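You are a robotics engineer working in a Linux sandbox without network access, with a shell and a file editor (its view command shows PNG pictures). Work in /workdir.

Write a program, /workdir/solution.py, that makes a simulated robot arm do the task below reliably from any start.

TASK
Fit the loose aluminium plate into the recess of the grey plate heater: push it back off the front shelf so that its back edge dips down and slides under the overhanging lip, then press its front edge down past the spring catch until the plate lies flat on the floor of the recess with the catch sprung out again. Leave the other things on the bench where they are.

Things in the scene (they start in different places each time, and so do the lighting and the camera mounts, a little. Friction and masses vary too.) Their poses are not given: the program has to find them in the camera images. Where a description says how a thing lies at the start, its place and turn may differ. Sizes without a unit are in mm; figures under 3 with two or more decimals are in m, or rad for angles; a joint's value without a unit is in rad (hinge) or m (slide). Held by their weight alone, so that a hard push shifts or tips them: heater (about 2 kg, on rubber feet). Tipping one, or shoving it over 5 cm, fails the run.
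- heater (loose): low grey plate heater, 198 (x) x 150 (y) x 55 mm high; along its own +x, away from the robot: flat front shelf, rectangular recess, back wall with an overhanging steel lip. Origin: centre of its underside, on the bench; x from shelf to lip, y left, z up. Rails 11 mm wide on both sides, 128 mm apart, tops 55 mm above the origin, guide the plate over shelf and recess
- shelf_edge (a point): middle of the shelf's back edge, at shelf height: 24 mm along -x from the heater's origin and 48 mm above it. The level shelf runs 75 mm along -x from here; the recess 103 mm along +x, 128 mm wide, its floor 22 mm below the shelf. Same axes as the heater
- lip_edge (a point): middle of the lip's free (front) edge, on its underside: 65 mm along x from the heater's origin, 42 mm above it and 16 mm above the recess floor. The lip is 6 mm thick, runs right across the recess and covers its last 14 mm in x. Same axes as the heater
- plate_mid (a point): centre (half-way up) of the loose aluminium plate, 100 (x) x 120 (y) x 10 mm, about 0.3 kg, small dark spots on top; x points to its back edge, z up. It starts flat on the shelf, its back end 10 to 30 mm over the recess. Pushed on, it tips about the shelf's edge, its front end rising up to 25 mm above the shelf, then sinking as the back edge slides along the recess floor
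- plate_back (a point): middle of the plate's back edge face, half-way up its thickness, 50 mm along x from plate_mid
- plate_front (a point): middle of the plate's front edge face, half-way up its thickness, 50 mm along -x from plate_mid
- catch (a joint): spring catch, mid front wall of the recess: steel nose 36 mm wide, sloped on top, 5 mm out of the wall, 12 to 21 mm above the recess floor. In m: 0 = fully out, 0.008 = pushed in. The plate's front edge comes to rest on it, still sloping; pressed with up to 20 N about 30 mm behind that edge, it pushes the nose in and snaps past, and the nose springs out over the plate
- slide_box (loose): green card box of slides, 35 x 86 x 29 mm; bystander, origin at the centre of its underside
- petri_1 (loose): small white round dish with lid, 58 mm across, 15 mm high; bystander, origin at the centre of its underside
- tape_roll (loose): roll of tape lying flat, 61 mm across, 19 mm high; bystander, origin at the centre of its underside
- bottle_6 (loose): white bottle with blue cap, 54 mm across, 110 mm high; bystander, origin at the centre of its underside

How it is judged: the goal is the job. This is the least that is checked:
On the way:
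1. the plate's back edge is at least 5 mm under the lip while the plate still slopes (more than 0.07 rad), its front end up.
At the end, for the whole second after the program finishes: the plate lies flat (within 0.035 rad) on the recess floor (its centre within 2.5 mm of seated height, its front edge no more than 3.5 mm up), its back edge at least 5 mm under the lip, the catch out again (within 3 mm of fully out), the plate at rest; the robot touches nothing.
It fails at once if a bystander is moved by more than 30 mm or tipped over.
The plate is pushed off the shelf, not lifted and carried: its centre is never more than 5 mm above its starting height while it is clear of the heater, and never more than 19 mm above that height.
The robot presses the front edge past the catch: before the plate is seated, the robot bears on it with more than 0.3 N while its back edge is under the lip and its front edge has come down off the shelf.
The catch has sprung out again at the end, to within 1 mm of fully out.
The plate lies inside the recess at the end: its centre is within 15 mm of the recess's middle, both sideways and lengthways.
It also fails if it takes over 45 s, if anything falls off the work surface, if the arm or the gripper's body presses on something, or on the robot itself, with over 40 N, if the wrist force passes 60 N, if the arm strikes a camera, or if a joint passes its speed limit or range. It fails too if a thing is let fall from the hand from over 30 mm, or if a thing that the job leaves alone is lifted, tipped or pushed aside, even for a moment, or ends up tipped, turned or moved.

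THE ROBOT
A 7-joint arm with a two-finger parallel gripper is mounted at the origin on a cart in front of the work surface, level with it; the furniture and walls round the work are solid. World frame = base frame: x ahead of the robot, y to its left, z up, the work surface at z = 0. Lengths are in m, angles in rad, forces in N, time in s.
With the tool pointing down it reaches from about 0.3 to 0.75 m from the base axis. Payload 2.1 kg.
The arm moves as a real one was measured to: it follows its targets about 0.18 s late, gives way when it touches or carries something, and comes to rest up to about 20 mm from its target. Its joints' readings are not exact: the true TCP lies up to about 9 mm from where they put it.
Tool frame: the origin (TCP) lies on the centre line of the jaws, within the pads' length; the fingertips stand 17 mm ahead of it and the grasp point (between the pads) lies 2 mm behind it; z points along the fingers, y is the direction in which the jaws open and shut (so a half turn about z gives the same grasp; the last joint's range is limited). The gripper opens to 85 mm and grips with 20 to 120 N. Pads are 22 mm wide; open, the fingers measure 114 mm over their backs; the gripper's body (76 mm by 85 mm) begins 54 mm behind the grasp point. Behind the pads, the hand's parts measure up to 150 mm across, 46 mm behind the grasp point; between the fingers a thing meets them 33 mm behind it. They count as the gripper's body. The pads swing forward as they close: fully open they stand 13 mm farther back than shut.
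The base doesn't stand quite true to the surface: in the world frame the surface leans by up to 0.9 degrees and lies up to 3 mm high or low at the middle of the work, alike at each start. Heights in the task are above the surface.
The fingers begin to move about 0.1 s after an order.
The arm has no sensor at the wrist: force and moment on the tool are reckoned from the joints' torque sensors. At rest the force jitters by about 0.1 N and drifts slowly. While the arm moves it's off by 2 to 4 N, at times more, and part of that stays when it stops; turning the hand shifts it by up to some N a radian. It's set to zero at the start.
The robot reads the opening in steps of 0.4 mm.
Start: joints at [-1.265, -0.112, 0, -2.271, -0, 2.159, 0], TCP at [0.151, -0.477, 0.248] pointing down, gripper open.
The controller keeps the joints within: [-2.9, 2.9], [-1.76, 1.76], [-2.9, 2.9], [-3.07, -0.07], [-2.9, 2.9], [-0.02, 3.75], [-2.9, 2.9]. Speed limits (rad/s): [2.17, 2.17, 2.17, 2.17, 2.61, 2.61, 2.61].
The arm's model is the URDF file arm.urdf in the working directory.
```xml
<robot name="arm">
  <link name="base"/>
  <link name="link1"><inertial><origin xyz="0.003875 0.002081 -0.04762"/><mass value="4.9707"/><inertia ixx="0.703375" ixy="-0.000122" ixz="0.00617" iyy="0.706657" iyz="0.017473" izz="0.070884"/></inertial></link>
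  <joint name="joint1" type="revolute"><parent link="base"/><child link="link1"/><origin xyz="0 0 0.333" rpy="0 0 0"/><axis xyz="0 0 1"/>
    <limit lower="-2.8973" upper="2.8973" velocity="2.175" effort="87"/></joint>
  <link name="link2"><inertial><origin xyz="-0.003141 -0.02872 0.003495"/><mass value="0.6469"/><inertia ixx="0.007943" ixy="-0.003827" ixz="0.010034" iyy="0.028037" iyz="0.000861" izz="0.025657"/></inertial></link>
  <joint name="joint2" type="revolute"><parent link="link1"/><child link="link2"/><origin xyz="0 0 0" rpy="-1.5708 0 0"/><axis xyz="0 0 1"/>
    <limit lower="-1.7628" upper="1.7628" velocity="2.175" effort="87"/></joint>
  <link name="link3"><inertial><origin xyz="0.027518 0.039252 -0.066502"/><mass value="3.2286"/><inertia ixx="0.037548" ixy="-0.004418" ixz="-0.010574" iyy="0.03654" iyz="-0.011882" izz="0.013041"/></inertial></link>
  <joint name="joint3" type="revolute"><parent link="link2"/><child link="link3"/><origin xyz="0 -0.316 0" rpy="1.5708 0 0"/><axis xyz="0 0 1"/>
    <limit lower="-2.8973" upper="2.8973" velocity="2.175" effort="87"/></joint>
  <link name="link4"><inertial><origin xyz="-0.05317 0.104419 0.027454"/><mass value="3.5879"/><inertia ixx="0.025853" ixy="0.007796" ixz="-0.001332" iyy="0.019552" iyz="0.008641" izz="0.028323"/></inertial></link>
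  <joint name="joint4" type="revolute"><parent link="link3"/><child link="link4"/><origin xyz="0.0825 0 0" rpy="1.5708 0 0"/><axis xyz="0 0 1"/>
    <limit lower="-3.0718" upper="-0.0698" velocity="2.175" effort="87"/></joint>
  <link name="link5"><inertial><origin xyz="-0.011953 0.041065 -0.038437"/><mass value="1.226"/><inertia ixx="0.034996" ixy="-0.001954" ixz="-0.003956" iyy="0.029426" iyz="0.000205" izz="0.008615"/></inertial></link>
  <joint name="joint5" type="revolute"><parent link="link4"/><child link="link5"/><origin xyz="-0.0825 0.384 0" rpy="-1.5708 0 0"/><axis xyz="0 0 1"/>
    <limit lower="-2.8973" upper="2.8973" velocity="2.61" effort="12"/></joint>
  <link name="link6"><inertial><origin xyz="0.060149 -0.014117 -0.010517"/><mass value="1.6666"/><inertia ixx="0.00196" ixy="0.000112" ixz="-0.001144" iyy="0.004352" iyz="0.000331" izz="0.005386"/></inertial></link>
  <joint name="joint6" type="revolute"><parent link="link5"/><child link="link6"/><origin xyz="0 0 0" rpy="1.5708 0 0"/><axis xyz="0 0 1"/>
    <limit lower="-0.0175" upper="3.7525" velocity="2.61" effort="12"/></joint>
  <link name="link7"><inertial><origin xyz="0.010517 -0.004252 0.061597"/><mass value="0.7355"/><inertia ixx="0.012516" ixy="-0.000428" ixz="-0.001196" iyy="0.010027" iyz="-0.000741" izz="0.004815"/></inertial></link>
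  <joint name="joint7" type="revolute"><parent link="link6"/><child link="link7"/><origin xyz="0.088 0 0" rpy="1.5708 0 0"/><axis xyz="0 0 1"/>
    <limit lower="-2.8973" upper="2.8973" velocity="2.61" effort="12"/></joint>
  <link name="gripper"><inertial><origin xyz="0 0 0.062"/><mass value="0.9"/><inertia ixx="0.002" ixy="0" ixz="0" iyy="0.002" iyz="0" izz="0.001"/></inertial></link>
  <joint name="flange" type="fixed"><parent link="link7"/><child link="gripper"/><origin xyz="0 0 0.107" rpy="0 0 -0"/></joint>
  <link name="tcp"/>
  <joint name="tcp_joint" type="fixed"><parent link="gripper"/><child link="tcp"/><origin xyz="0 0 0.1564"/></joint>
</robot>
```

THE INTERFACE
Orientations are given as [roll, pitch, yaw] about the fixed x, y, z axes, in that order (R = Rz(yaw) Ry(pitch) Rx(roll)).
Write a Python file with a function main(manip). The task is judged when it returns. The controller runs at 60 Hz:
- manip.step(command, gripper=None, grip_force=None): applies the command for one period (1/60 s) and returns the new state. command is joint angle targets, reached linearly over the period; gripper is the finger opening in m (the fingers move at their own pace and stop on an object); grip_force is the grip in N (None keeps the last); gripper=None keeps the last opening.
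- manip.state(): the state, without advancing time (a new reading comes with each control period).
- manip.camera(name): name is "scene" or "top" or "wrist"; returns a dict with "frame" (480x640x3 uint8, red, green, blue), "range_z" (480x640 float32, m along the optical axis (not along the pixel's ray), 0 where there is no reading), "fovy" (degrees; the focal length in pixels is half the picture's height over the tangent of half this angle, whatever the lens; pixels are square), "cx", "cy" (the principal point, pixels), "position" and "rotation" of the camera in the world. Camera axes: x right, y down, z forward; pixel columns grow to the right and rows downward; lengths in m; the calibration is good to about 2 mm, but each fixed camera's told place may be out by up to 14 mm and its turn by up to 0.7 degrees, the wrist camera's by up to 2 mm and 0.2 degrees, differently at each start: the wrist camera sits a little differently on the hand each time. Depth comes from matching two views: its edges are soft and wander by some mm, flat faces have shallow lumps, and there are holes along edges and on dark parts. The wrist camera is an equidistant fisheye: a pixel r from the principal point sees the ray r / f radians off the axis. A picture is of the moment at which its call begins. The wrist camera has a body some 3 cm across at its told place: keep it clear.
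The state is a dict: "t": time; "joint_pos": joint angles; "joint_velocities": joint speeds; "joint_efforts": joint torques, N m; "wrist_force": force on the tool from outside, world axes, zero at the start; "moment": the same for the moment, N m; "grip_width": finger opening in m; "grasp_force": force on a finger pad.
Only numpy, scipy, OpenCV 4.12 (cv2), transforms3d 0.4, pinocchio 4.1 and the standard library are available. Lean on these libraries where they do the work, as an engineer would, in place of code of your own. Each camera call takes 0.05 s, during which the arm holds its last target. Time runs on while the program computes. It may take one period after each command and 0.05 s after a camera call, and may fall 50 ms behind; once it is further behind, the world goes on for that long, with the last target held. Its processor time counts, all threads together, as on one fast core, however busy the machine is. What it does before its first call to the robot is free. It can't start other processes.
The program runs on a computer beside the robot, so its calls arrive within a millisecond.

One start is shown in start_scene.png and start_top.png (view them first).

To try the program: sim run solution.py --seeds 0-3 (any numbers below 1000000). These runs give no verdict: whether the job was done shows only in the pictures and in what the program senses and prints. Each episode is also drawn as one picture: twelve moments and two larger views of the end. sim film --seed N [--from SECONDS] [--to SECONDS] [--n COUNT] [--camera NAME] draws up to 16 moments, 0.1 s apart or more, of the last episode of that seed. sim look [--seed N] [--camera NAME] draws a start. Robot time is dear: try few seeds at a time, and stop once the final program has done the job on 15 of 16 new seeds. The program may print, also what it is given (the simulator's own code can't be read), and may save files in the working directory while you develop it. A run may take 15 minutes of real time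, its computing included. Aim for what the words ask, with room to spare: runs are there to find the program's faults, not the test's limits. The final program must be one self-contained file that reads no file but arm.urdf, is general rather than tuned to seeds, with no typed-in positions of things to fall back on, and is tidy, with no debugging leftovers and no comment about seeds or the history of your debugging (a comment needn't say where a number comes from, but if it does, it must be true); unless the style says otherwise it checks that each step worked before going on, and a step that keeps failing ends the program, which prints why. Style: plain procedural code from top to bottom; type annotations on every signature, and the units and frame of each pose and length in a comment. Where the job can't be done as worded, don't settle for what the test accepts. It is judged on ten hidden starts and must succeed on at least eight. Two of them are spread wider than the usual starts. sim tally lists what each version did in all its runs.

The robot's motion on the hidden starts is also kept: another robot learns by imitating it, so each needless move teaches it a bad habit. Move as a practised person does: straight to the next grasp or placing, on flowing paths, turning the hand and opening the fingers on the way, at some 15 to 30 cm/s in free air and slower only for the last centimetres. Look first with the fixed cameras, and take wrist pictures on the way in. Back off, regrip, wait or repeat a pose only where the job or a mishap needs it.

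View /workdir/start_scene.png

View /workdir/start_top.png

```bash
cd /workdir; ls -la; sim --help; sim run --help; nproc; python3 -V; python3 -c "import matplotlib"
```

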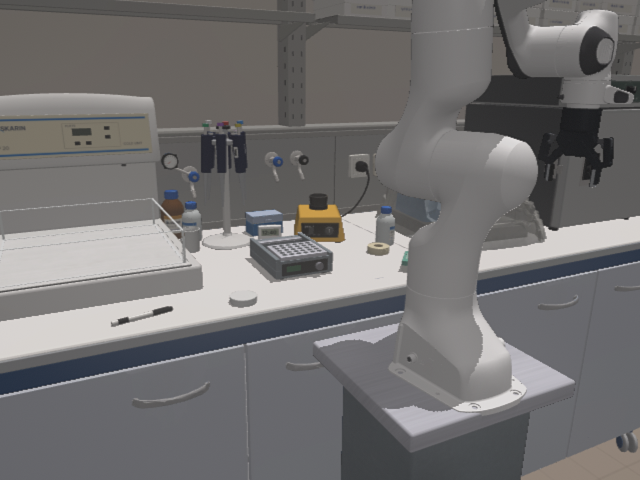

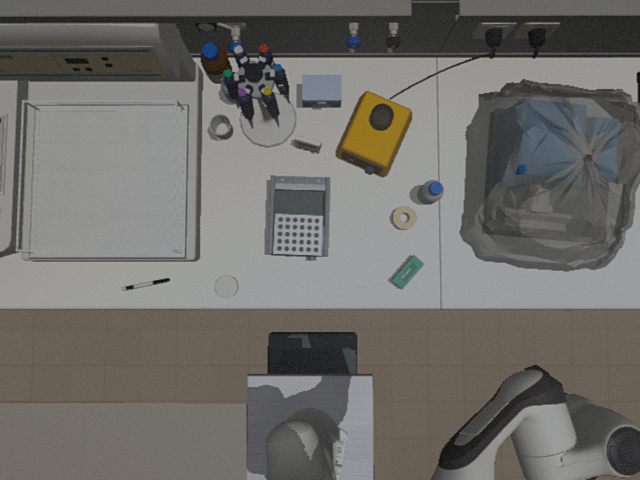

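```text
total 804
drwxr-xr-x  3 agent agent   4096 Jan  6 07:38 .
drwxr-xr-x 23 root  root    4096 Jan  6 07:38 ..
-rw-r--r--  1 agent agent   3563 Jan  1  1970 arm.urdf
drwxr-xr-x  2 agent agent   4096 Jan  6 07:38 pics
-rw-r--r--  1 agent agent 304668 Jan  1  1970 start_scene.png
-rw-r--r--  1 agent agent 498433 Jan  1  1970 start_top.png
usage: sim [-h] {run,look,film,tally} ...

positional arguments:
  {run,look,film,tally}

options:
  -h, --help            show this help message and exit
usage: sim run [-h] [--seeds SEEDS] [--film] program

positional arguments:
  program

options:
  -h, --help     show this help message and exit
  --seeds SEEDS
  --film
4
Python 3.13.15
Traceback (most recent call last):
  File "<string>", line 1, in <module>
    import matplotlib
ModuleNotFoundError: No module named 'matplotlib'
```

```bash
cd /workdir; sim look --help; sim film --help; for s in 1 2 3 4; do sim look --seed $s --camera top; done; sim look --seed 1 --camera wrist; ls pics
```

```text
usage: sim look [-h] [--seed SEED] [--camera CAMERA]

options:
  -h, --help       show this help message and exit
  --seed SEED
  --camera CAMERA
usage: sim film [-h] [--seed SEED] [--from START] [--to STOP] [--n N]
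                [--camera CAMERA]

options:
  -h, --help       show this help message and exit
  --seed SEED
  --from START
  --to STOP
  --n N
  --camera CAMERA
picture: /workdir/pics/look_1.png
picture: /workdir/pics/look_2.png
picture: /workdir/pics/look_3.png
picture: /workdir/pics/look_4.png
picture: /workdir/pics/look_5.png
look_1.png
look_2.png
look_3.png
look_4.png
look_5.png
```

```bash
cd /workdir; python3 -c "
import cv2,numpy as np
I=[cv2.imread(f'pics/look_{i}.png') for i in range(1,6)]
print([i.shape for i in I])
cv2.imwrite('pics/m.png',np.vstack([np.hstack(I[:2]),np.hstack(I[2:4])]))"
mkdir -p d; cat > grab.py <<'E'
import numpy as np, pickle, time
def main(manip):
    s=manip.state(); print(s)
    d={n:manip.camera(n) for n in ("top","scene","wrist")}
    for n in d: print(n,{k:v for k,v in d[n].items() if k not in("frame","range_z")})
    d['s']=s
    pickle.dump(d,open(f'd/s_{time.time():.2f}.pkl','wb'))
E
sim run grab.py --seeds 0-3; ls d
```

View /workdir/pics/m.png

View /workdir/pics/look_5.png

```text
[(480, 640, 3), (480, 640, 3), (480, 640, 3), (480, 640, 3), (480, 640, 3)]
seed 0: ran (1.45 s)
  peaks (forces smoothed over 0.04 s; joint_speed as a share of its limit): {'wrist_N': 0.05, 'joint_speed': 0.0}
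  printed:
    {'t': 0.0, 'joint_pos': array([-1.26502076e+00, -1.10634483e-01,  4.03502802e-05, -2.27258674e+00,
           -1.97251662e-07,  2.15913561e+00,  3.98529002e-05]), 'joint_velocities': array([-8.73163835e-04,  4.49314369e-05, -6.72790678e-04,  4.17156696e-04,
            8.08580072e-04,  1.19234086e-03, -1.04053482e-04]), 'joint_efforts': array([  0.0772615 , -26.59565347,  -0.02959739,  22.67609909,
             0.57713457,   2.50416261,   0.04190806]), 'wrist_force': array([0., 0., 0.]), 'moment': array([-0.00353201, -0.00228463, -0.0053127 ]), 'grasp_force': 0.0, 'grip_width': 0.085314}
    top {'fovy': 47.85354120728887, 'cx': 314.9168629284751, 'cy': 233.316377924504, 'position': array([0.42847321, 0.0101923 , 1.37661959]), 'rotation': array([-3.06517608, -0.01063597, -1.57380644])}
    scene {'fovy': 48.52533754795975, 'cx': 307.3231762911194, 'cy': 241.54016126267513, 'position': array([-0.62827127,  0.52110401,  0.41518761]), 'rotation': array([-1.85078307,  0.02234473, -2.04640897])}
    wrist {'fovy': 65.70646984690485, 'cx': 318.27946277593037, 'cy': 242.934351388552, 'position': array([ 0.1476818 , -0.39294028,  0.37163221]), 'rotation': array([ 2.82792645e+00, -4.40322029e-04,  3.05768734e-01])}
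seed 1: ran (1.45 s)
  peaks (forces smoothed over 0.04 s; joint_speed as a share of its limit): {'wrist_N': 0.05, 'joint_speed': 0.0}
  printed:
    {'t': 0.0, 'joint_pos': array([-1.26499521e+00, -1.10611064e-01,  4.71296748e-06, -2.27261218e+00,
            7.02143709e-06,  2.15920320e+00, -1.06564316e-05]), 'joint_velocities': array([-0.00074611,  0.0003676 ,  0.00098486,  0.0011688 ,  0.00091764,
            0.00053284,  0.00014487]), 'joint_efforts': array([  0.07786613, -26.59115445,  -0.02743455,  22.68145467,
             0.58114224,   2.50589055,   0.04183762]), 'wrist_force': array([0., 0., 0.]), 'moment': array([ 0.00524263, -0.01199489,  0.00354881]), 'grasp_force': 0.0, 'grip_width': 0.085314}
    top {'fovy': 47.85354120728887, 'cx': 314.9168629284751, 'cy': 233.316377924504, 'position': array([0.41835766, 0.00241724, 1.36585622]), 'rotation': array([-3.08890315, -0.00992953, -1.58980497])}
    scene {'fovy': 48.52533754795975, 'cx': 307.3231762911194, 'cy': 241.54016126267513, 'position': array([-0.6086381 ,  0.54177645,  0.40999952]), 'rotation': array([-1.84705505e+00,  3.17480188e-04, -2.01592925e+00])}
    wrist {'fovy': 65.70646984690485, 'cx': 318.27946277593037, 'cy': 242.934351388552, 'position': array([ 0.1476795 , -0.39294097,  0.37162901]), 'rotation': array([ 2.82792645e+00, -4.40322029e-04,  3.05768734e-01])}
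seed 2: ran (1.45 s)
  peaks (forces smoothed over 0.04 s; joint_speed as a share of its limit): {'wrist_N': 0.05, 'joint_speed': 0.0}
  printed:
    {'t': 0.0, 'joint_pos': array([-1.26496081e+00, -1.10610189e-01,  2.11482613e-05, -2.27258912e+00,
           -2.07806933e-05,  2.15922370e+00,  6.37377498e-06]), 'joint_velocities': array([ 5.37297603e-04,  7.14259838e-04,  5.67457379e-04, -2.16260038e-04,
            8.10386816e-04,  8.95110725e-05, -1.23707924e-04]), 'joint_efforts': array([  0.07718033, -26.59528404,  -0.03415869,  22.67605001,
             0.57836713,   2.50446795,   0.03704166]), 'wrist_force': array([0., 0., 0.]), 'moment': array([ 0.00132034,  0.00688829, -0.00375162]), 'grasp_force': 0.0, 'grip_width': 0.085314}
    top {'fovy': 47.85354120728887, 'cx': 314.9168629284751, 'cy': 233.316377924504, 'position': array([ 0.4116342 , -0.00856738,  1.40376957]), 'rotation': array([-3.06382804e+00, -2.40416907e-03, -1.60144111e+00])}
    scene {'fovy': 48.52533754795975, 'cx': 307.3231762911194, 'cy': 241.54016126267513, 'position': array([-0.63549994,  0.52725596,  0.415787  ]), 'rotation': array([-1.85427858, -0.00451169, -2.02543712])}
    wrist {'fovy': 65.70646984690485, 'cx': 318.27946277593037, 'cy': 242.934351388552, 'position': array([ 0.14767565, -0.39293952,  0.37162496]), 'rotation': array([ 2.82792645e+00, -4.40322029e-04,  3.05768734e-01])}
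seed 3: ran (1.45 s)
  peaks (forces smoothed over 0.04 s; joint_speed as a share of its limit): {'wrist_N': 0.05, 'joint_speed': 0.0}
  printed:
    {'t': 0.0, 'joint_pos': array([-1.26498560e+00, -1.10614787e-01, -4.37491395e-06, -2.27259203e+00,
            4.14143993e-05,  2.15918974e+00,  1.44316758e-05]), 'joint_velocities': array([ 8.37714816e-05,  8.85737123e-04, -1.24688125e-04, -1.39651144e-05,
            3.89447635e-04, -6.55320447e-04, -2.37012249e-04]), 'joint_efforts': array([  0.08174801, -26.59336281,  -0.0318098 ,  22.67194127,
             0.57825016,   2.5070793 ,   0.04277658]), 'wrist_force': array([0., 0., 0.]), 'moment': array([-0.0034892 , -0.00485061, -0.00741743]), 'grasp_force': 0.0, 'grip_width': 0.085314}
    top {'fovy': 47.85354120728887, 'cx': 314.9168629284751, 'cy': 233.316377924504, 'position': array([ 0.42595516, -0.00856087,  1.39700165]), 'rotation': array([-3.0814216 , -0.01083928, -1.58299087])}
    scene {'fovy': 48.52533754795975, 'cx': 307.3231762911194, 'cy': 241.54016126267513, 'position': array([-0.62334496,  0.54078501,  0.42050238]), 'rotation': array([-1.84037969, -0.03395175, -2.00633719])}
    wrist {'fovy': 65.70646984690485, 'cx': 318.27946277593037, 'cy': 242.934351388552, 'position': array([ 0.14767976, -0.39293926,  0.37163017]), 'rotation': array([ 2.82792645e+00, -4.40322029e-04,  3.05768734e-01])}
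4 run
s_1799221150.93.pkl
s_1799221150.98.pkl
s_1799221151.05.pkl
s_1799221151.71.pkl
```

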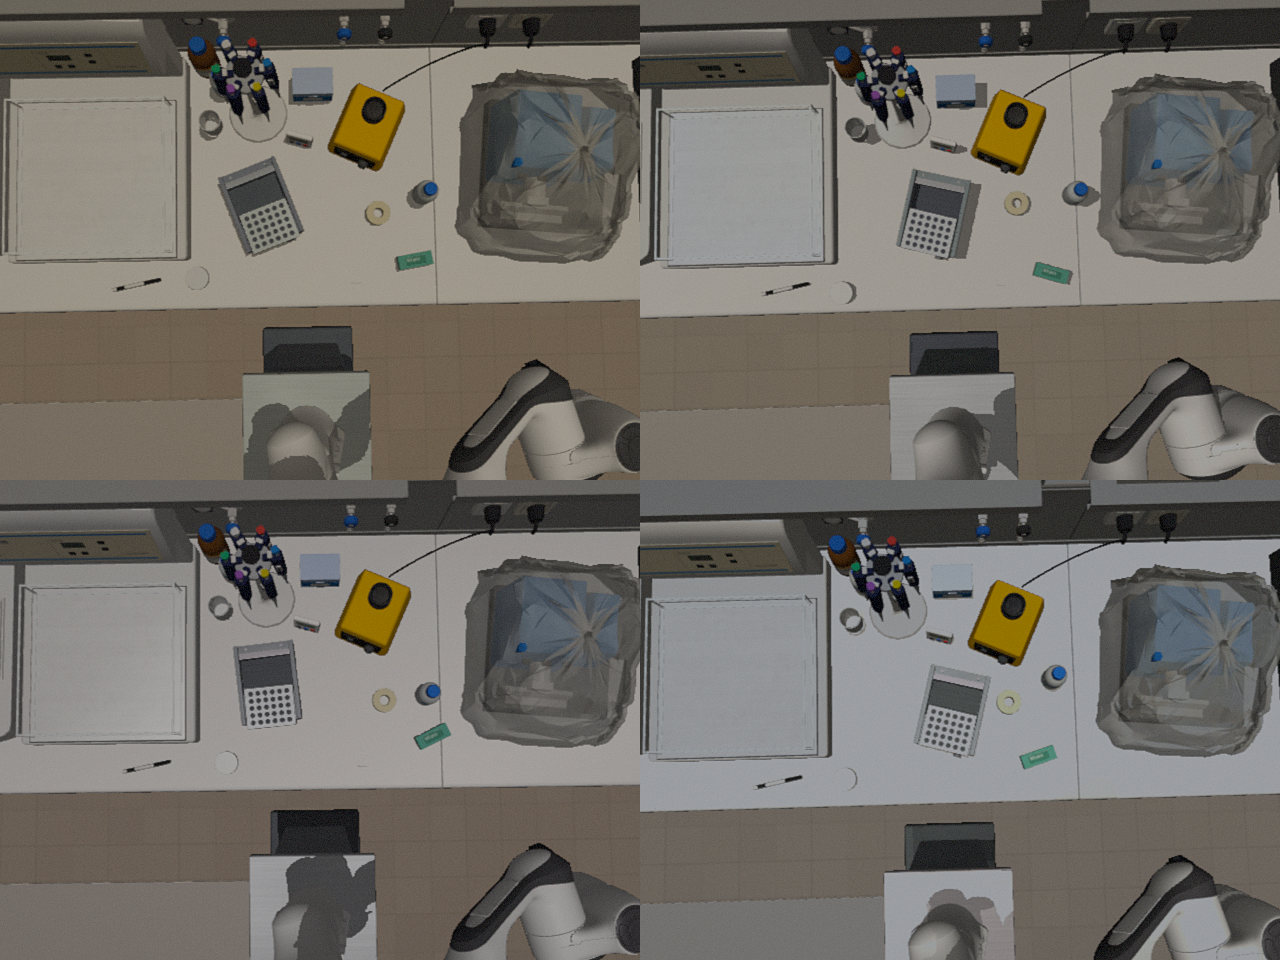

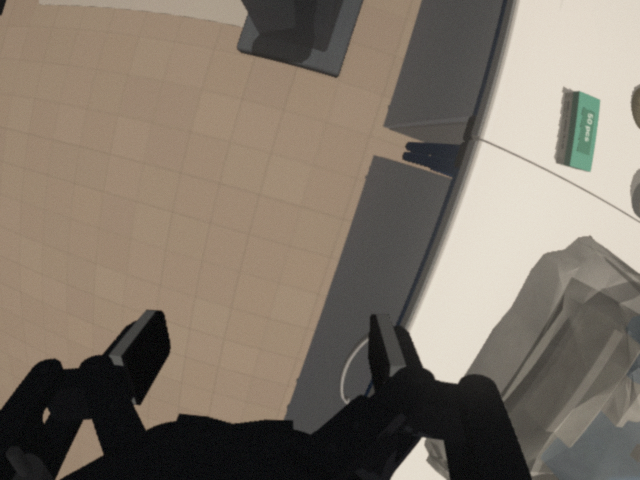

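```bash
cd /workdir; cat > v1.py <<'E'
import pickle,glob,numpy as np,cv2
from transforms3d.euler import euler2mat
def cloud(c,fish=False):
    z=c['range_z'];h,w=z.shape;f=h/2/np.tan(np.radians(c['fovy'])/2)
    u,v=np.meshgrid((np.arange(w)-c['cx'])/f,(np.arange(h)-c['cy'])/f)
    if fish:
        r=np.hypot(u,v);k=np.tan(r)/np.maximum(r,1e-9);u=u*k;v=v*k
    return np.stack([u*z,v*z,z],-1)@euler2mat(*c['rotation']).T+c['position']
if __name__=="__main__":
  rows=[]
  for fn in sorted(glob.glob('d/s_*.pkl')):
    d=pickle.load(open(fn,'rb'));c=d['top'];P=cloud(c)
    H=cv2.applyColorMap(np.clip((P[...,2]+.02)/.12*255,0,255).astype(np.uint8),cv2.COLORMAP_TURBO);H[c['range_z']==0]=0
    s=np.s_[110:320,190:470]
    rows.append(cv2.resize(np.vstack([c['frame'][s][...,::-1],H[s]]),None,fx=1.7,fy=1.7,interpolation=0))
    print(P[215,300],P[300,300],P[130,300],P[200,520])
  cv2.imwrite('pics/m.png',np.hstack(rows))
E
python3 v1.py
```

View /workdir/pics/m.png

```text
[0.53598684 0.02414214 0.01468663] [ 0.32308647  0.02814794 -0.0005122 ] [0.75378087 0.02049001 0.00491881] [ 0.54413492 -0.45836935  0.1976564 ]
[0.5643866  0.02106675 0.04953413] [0.35003363 0.02821724 0.0081275 ] [0.7938948  0.01559656 0.00677631] [ 0.5659504 -0.4758768  0.2024771]
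[0.55643788 0.01310699 0.01585186] [ 0.33869796  0.01570681 -0.00245928] [ 0.78262641  0.01108073 -0.00555107] [ 0.56743314 -0.48238997  0.19798954]
[0.57692875 0.03265426 0.03603655] [0.36491394 0.03343039 0.0013782 ] [0.79897776 0.03285669 0.01210118] [ 0.59242863 -0.45808004  0.19026029]
```

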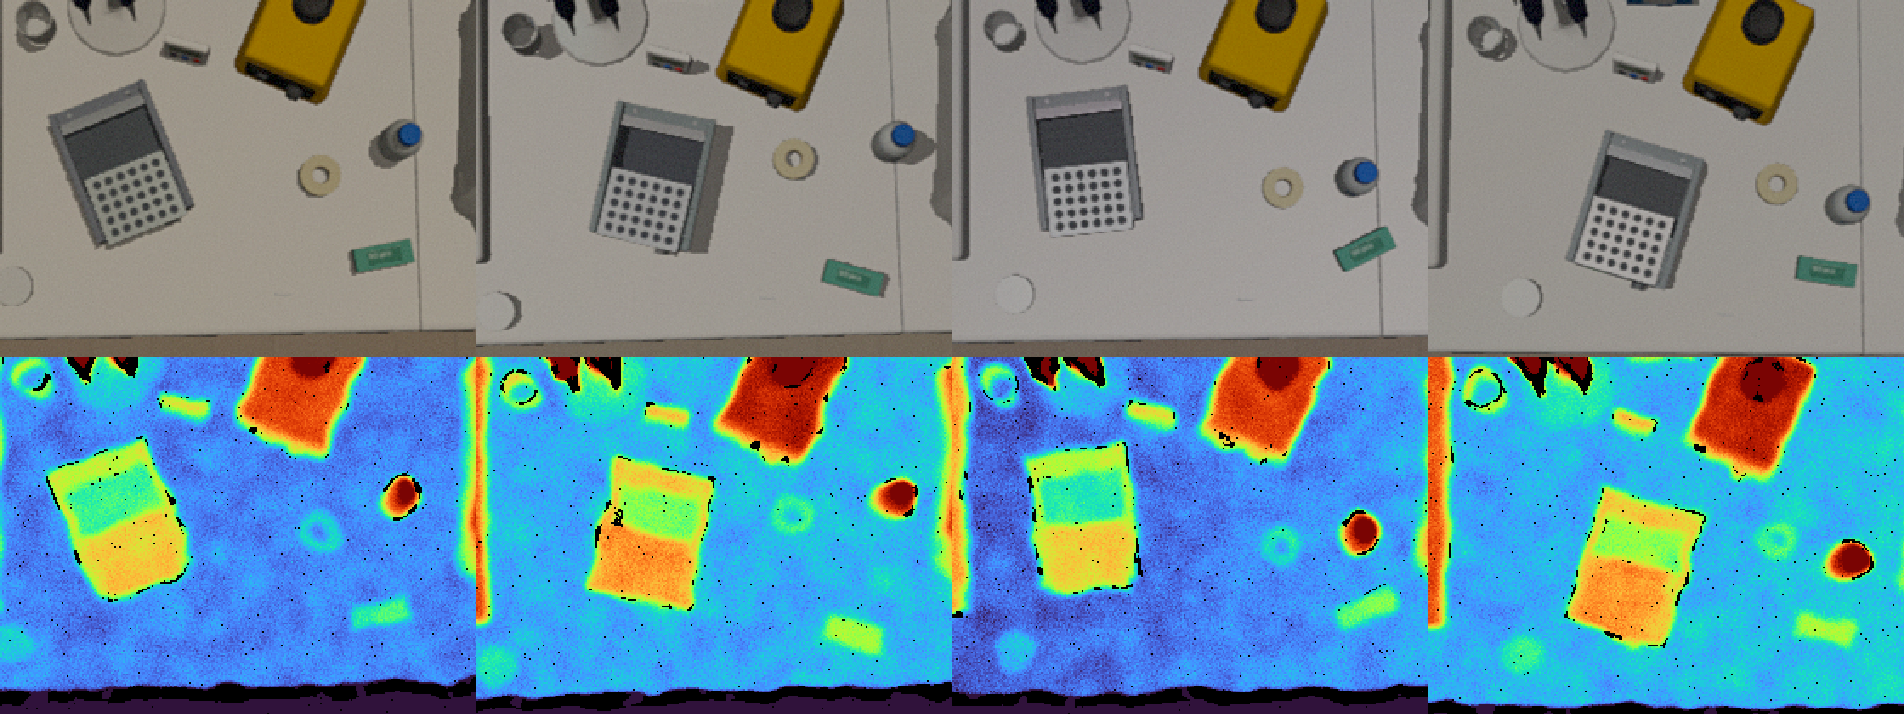

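```bash
cd /workdir; cat > base.py <<'E'
import pickle, time
import cv2, numpy as np, pinocchio as pin
from scipy.spatial.transform import Rotation
from transforms3d.euler import euler2mat
DT=1/60
MODEL=pin.buildModelFromUrdf("arm.urdf"); DATA=MODEL.createData(); TCP=MODEL.getFrameId("tcp")
def fk(q):
    pin.framesForwardKinematics(MODEL,DATA,q); M=DATA.oMf[TCP]; return M.translation.copy(),M.rotation.copy()
def ik(p,R,q):
    q=q.copy()
    for _ in range(8):
        p0,R0=fk(q); e=np.r_[p-p0,pin.log3(R@R0.T)]
        if np.linalg.norm(e)<1e-6: break
        J=pin.computeFrameJacobian(MODEL,DATA,q,TCP,pin.LOCAL_WORLD_ALIGNED)
        Ji=np.linalg.pinv(J); n=np.zeros(7); n[2]=-q[2]
        q+=Ji@e+(np.eye(7)-Ji@J)@n
    return q
def down(yaw): return euler2mat(np.pi,0,yaw)
def cloud(c,fish=False):
    z=c['range_z'];h,w=z.shape;f=h/2/np.tan(np.radians(c['fovy'])/2)
    u,v=np.meshgrid((np.arange(w)-c['cx'])/f,(np.arange(h)-c['cy'])/f)
    if fish:
        r=np.hypot(u,v);k=np.tan(r)/np.maximum(r,1e-9);u=u*k;v=v*k
    return np.stack([u*z,v*z,z],-1)@euler2mat(*c['rotation']).T+c['position']
def heights(x,y):
    h=np.zeros_like(x); body=(abs(x)<.099)&(abs(y)<.075); h[body]=.055
    h[body&(abs(y)<.064)]=.048
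    h[(x>-.024)&(x<.065)&(abs(y)<.064)]=.026
    h[(abs(x+.054)<.05)&(abs(y)<.06)]=.058
    return h
def coarse(c):
    P=cloud(c)[c['range_z']>0]
    P=P[(P[:,0]>.28)&(P[:,0]<.88)&(abs(P[:,1])<.42)&(P[:,2]>-.04)]
    B=P[::7];B=B[abs(B[:,2])<.03]; A=np.c_[B[:,:2],np.ones(len(B))];k=np.ones(len(B),bool)
    for tol in(.012,.008,.005,.005):
        pl=np.linalg.lstsq(A[k],B[k,2],rcond=None)[0];k=abs(A@pl-B[:,2])<tol
    h=P[:,2]-P[:,:2]@pl[:2]-pl[2]
    cell=.004;i=((P[:,0]-.28)/cell).astype(int);j=((P[:,1]+.42)/cell).astype(int)
    S=np.zeros((151,211),np.float32);N=S.copy();np.add.at(S,(i,j),np.minimum(h,.1));np.add.at(N,(i,j),1)
    H=cv2.GaussianBlur(S,(5,5),.7)/np.maximum(cv2.GaussianBlur(N,(5,5),.7),1e-3)
    g=np.arange(-34,35)*cell;X,Y=np.meshgrid(g,g,indexing='ij');best=(9e9,)
    for yaw in np.arange(-1.0,1.01,.04):
        x=X*np.cos(yaw)+Y*np.sin(yaw);y=-X*np.sin(yaw)+Y*np.cos(yaw)
        m=((abs(x)<.112)&(abs(y)<.087)).astype(np.float32)
        T=cv2.GaussianBlur(heights(x,y).astype(np.float32),(5,5),1)
        r=cv2.matchTemplate(H,T,cv2.TM_SQDIFF,mask=m)/m.sum();v,_,loc,_=cv2.minMaxLoc(r)
        if v<best[0]:best=(v,.28+(loc[1]+34.5)*cell,-.42+(loc[0]+34.5)*cell,yaw)
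    return np.sqrt(best[0]),np.array(best[1:])
E
cat base.py > e1.py; cat >> e1.py <<'E'
def main(manip):
    log=[];pics=[]
    top=manip.camera('top'); t=time.process_time(); r,(x,y,yaw)=coarse(top); print(r,x,y,yaw,time.process_time()-t)
    q=manip.state()['joint_pos'].copy()
    Rz=euler2mat(0,0,yaw);o=np.array([x,y,0])
    def go(p1,yaw1,T,g,hold=.8):
        nonlocal q
        p0,R0=fk(q);w=pin.log3(down(yaw1)@R0.T);n=int(T*60)
        for i in range(1,n+1+int(hold*60)):
            s=min(i/n,1);s=s**3*(10-15*s+6*s*s)
            q=ik(p0+(p1-p0)*s,pin.exp3(w*s)@R0,q);st=manip.step(q,g);log.append((q.copy(),st))
        print(np.round((fk(st['joint_pos'])[0]-p1)*1e3,1),np.round(st['joint_pos']-q,4),st['wrist_force'].round(1))
        pics.append((manip.camera('wrist'),manip.state()))
    go(o+Rz@[-.11,0,.2],yaw,2.8,.04)
    go(o+Rz@[-.13,0,.12],yaw,1,.04)
    go(o+Rz@[-.04,0,.12],yaw,1.5,.04)
    go(o+Rz@[-.04,0,.13],yaw,.5,0)
    go(o+Rz@[.06,0,.15],yaw,1.5,0.085)
    pickle.dump(dict(top=top,log=log,pics=pics,h=(x,y,yaw)),open(f'd/e1_{x:.3f}_{y:.3f}.pkl','wb'))
E
python3 -c "
from base import *
import glob
for f in sorted(glob.glob('d/s_*')): print(coarse(pickle.load(open(f,'rb'))['top']))"
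sim run e1.py --seeds 1-2
python3 -c "
from base import *
import glob
d=pickle.load(open(sorted(glob.glob('d/e1_*'))[0],'rb'))
I=[p[0]['frame'][...,::-1] for p in d['pics']]
P=cloud(d['pics'][0][0],True);I.append(cv2.applyColorMap(np.clip((P[...,2]+.02)/.12*255,0,255).astype(np.uint8),cv2.COLORMAP_TURBO))
cv2.imwrite('pics/m.png',np.vstack([np.hstack(I[:3]),np.hstack(I[3:])]))"
```

View /workdir/pics/m.png

```text
(np.float64(0.00723731318196519), array([0.562, 0.122, 0.36 ]))
(np.float64(0.007228051596820345), array([ 0.574,  0.038, -0.24 ]))
(np.float64(0.008331466505438334), array([0.586, 0.098, 0.08 ]))
(np.float64(0.006868964107720187), array([ 0.534,  0.006, -0.28 ]))
seed 1: ran (13.02 s, 0.12 s of it while the program computed)
  peaks (forces smoothed over 0.04 s; joint_speed as a share of its limit): {'wrist_N': 0.94, 'joint_speed': 0.53}
  printed:
    0.007184223016448208 0.562 0.12200000000000005 0.3600000000000012 0.17010021999999997
    [-7.1 -0.4 -4.1] [-0.0055 -0.0087  0.0078 -0.0195  0.      0.0028  0.0233] [0.7 8.3 0.2]
    [-2.1  3.  -3.1] [ 0.0025  0.0112  0.0051  0.0078  0.     -0.0125  0.0265] [1.8 7.  1.6]
    [-3.6 -1.6 -4.2] [-0.0069 -0.006   0.005  -0.0254 -0.      0.0299 -0.005 ] [-0.5  6.6  0.7]
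    [-0.3 -0.9 -9.1] [-0.0069  0.0133  0.0051 -0.0122  0.      0.0322 -0.005 ] [-0.5  7.6  0.4]
    [-3.2 -1.8 -5. ] [-0.0069 -0.0082  0.005  -0.0296  0.      0.0309 -0.0202] [ 2.2  7.7 -0.9]
seed 2: ran (13.0 s, 0.1 s of it while the program computed)
  peaks (forces smoothed over 0.04 s; joint_speed as a share of its limit): {'wrist_N': 0.94, 'joint_speed': 0.52}
  printed:
    0.007338736966653549 0.5740000000000001 0.038000000000000034 -0.23999999999999932 0.17199740200000008
    [-6.9 -2.2 -4.1] [-0.0079 -0.0089  0.0054 -0.0199  0.      0.0031 -0.0149] [ 0.3 -0.6 -0.3]
    [-1.2 -2.1 -3.2] [-0.0097  0.0113  0.0055  0.0079  0.     -0.0124 -0.0213] [1.  0.8 0.5]
    [-4.2  3.7 -4.1] [ 0.0094 -0.0063 -0.0017 -0.0258  0.      0.0302  0.0266] [-2.6  1.7  0.3]
    [-0.8  4.1 -9. ] [ 0.0094  0.0129 -0.0017 -0.0126  0.      0.0325  0.0265] [-0.1 -0.5 -1.2]
    [-3.8  3.7 -4.8] [ 0.0085 -0.0087 -0.0023 -0.03    0.      0.0312  0.0257] [-0.1 -1.2 -0.2]
seed 1 drawn, picture: /workdir/pics/film_6_1.png
seed 2 drawn, picture: /workdir/pics/film_6_2.png
2 run
```

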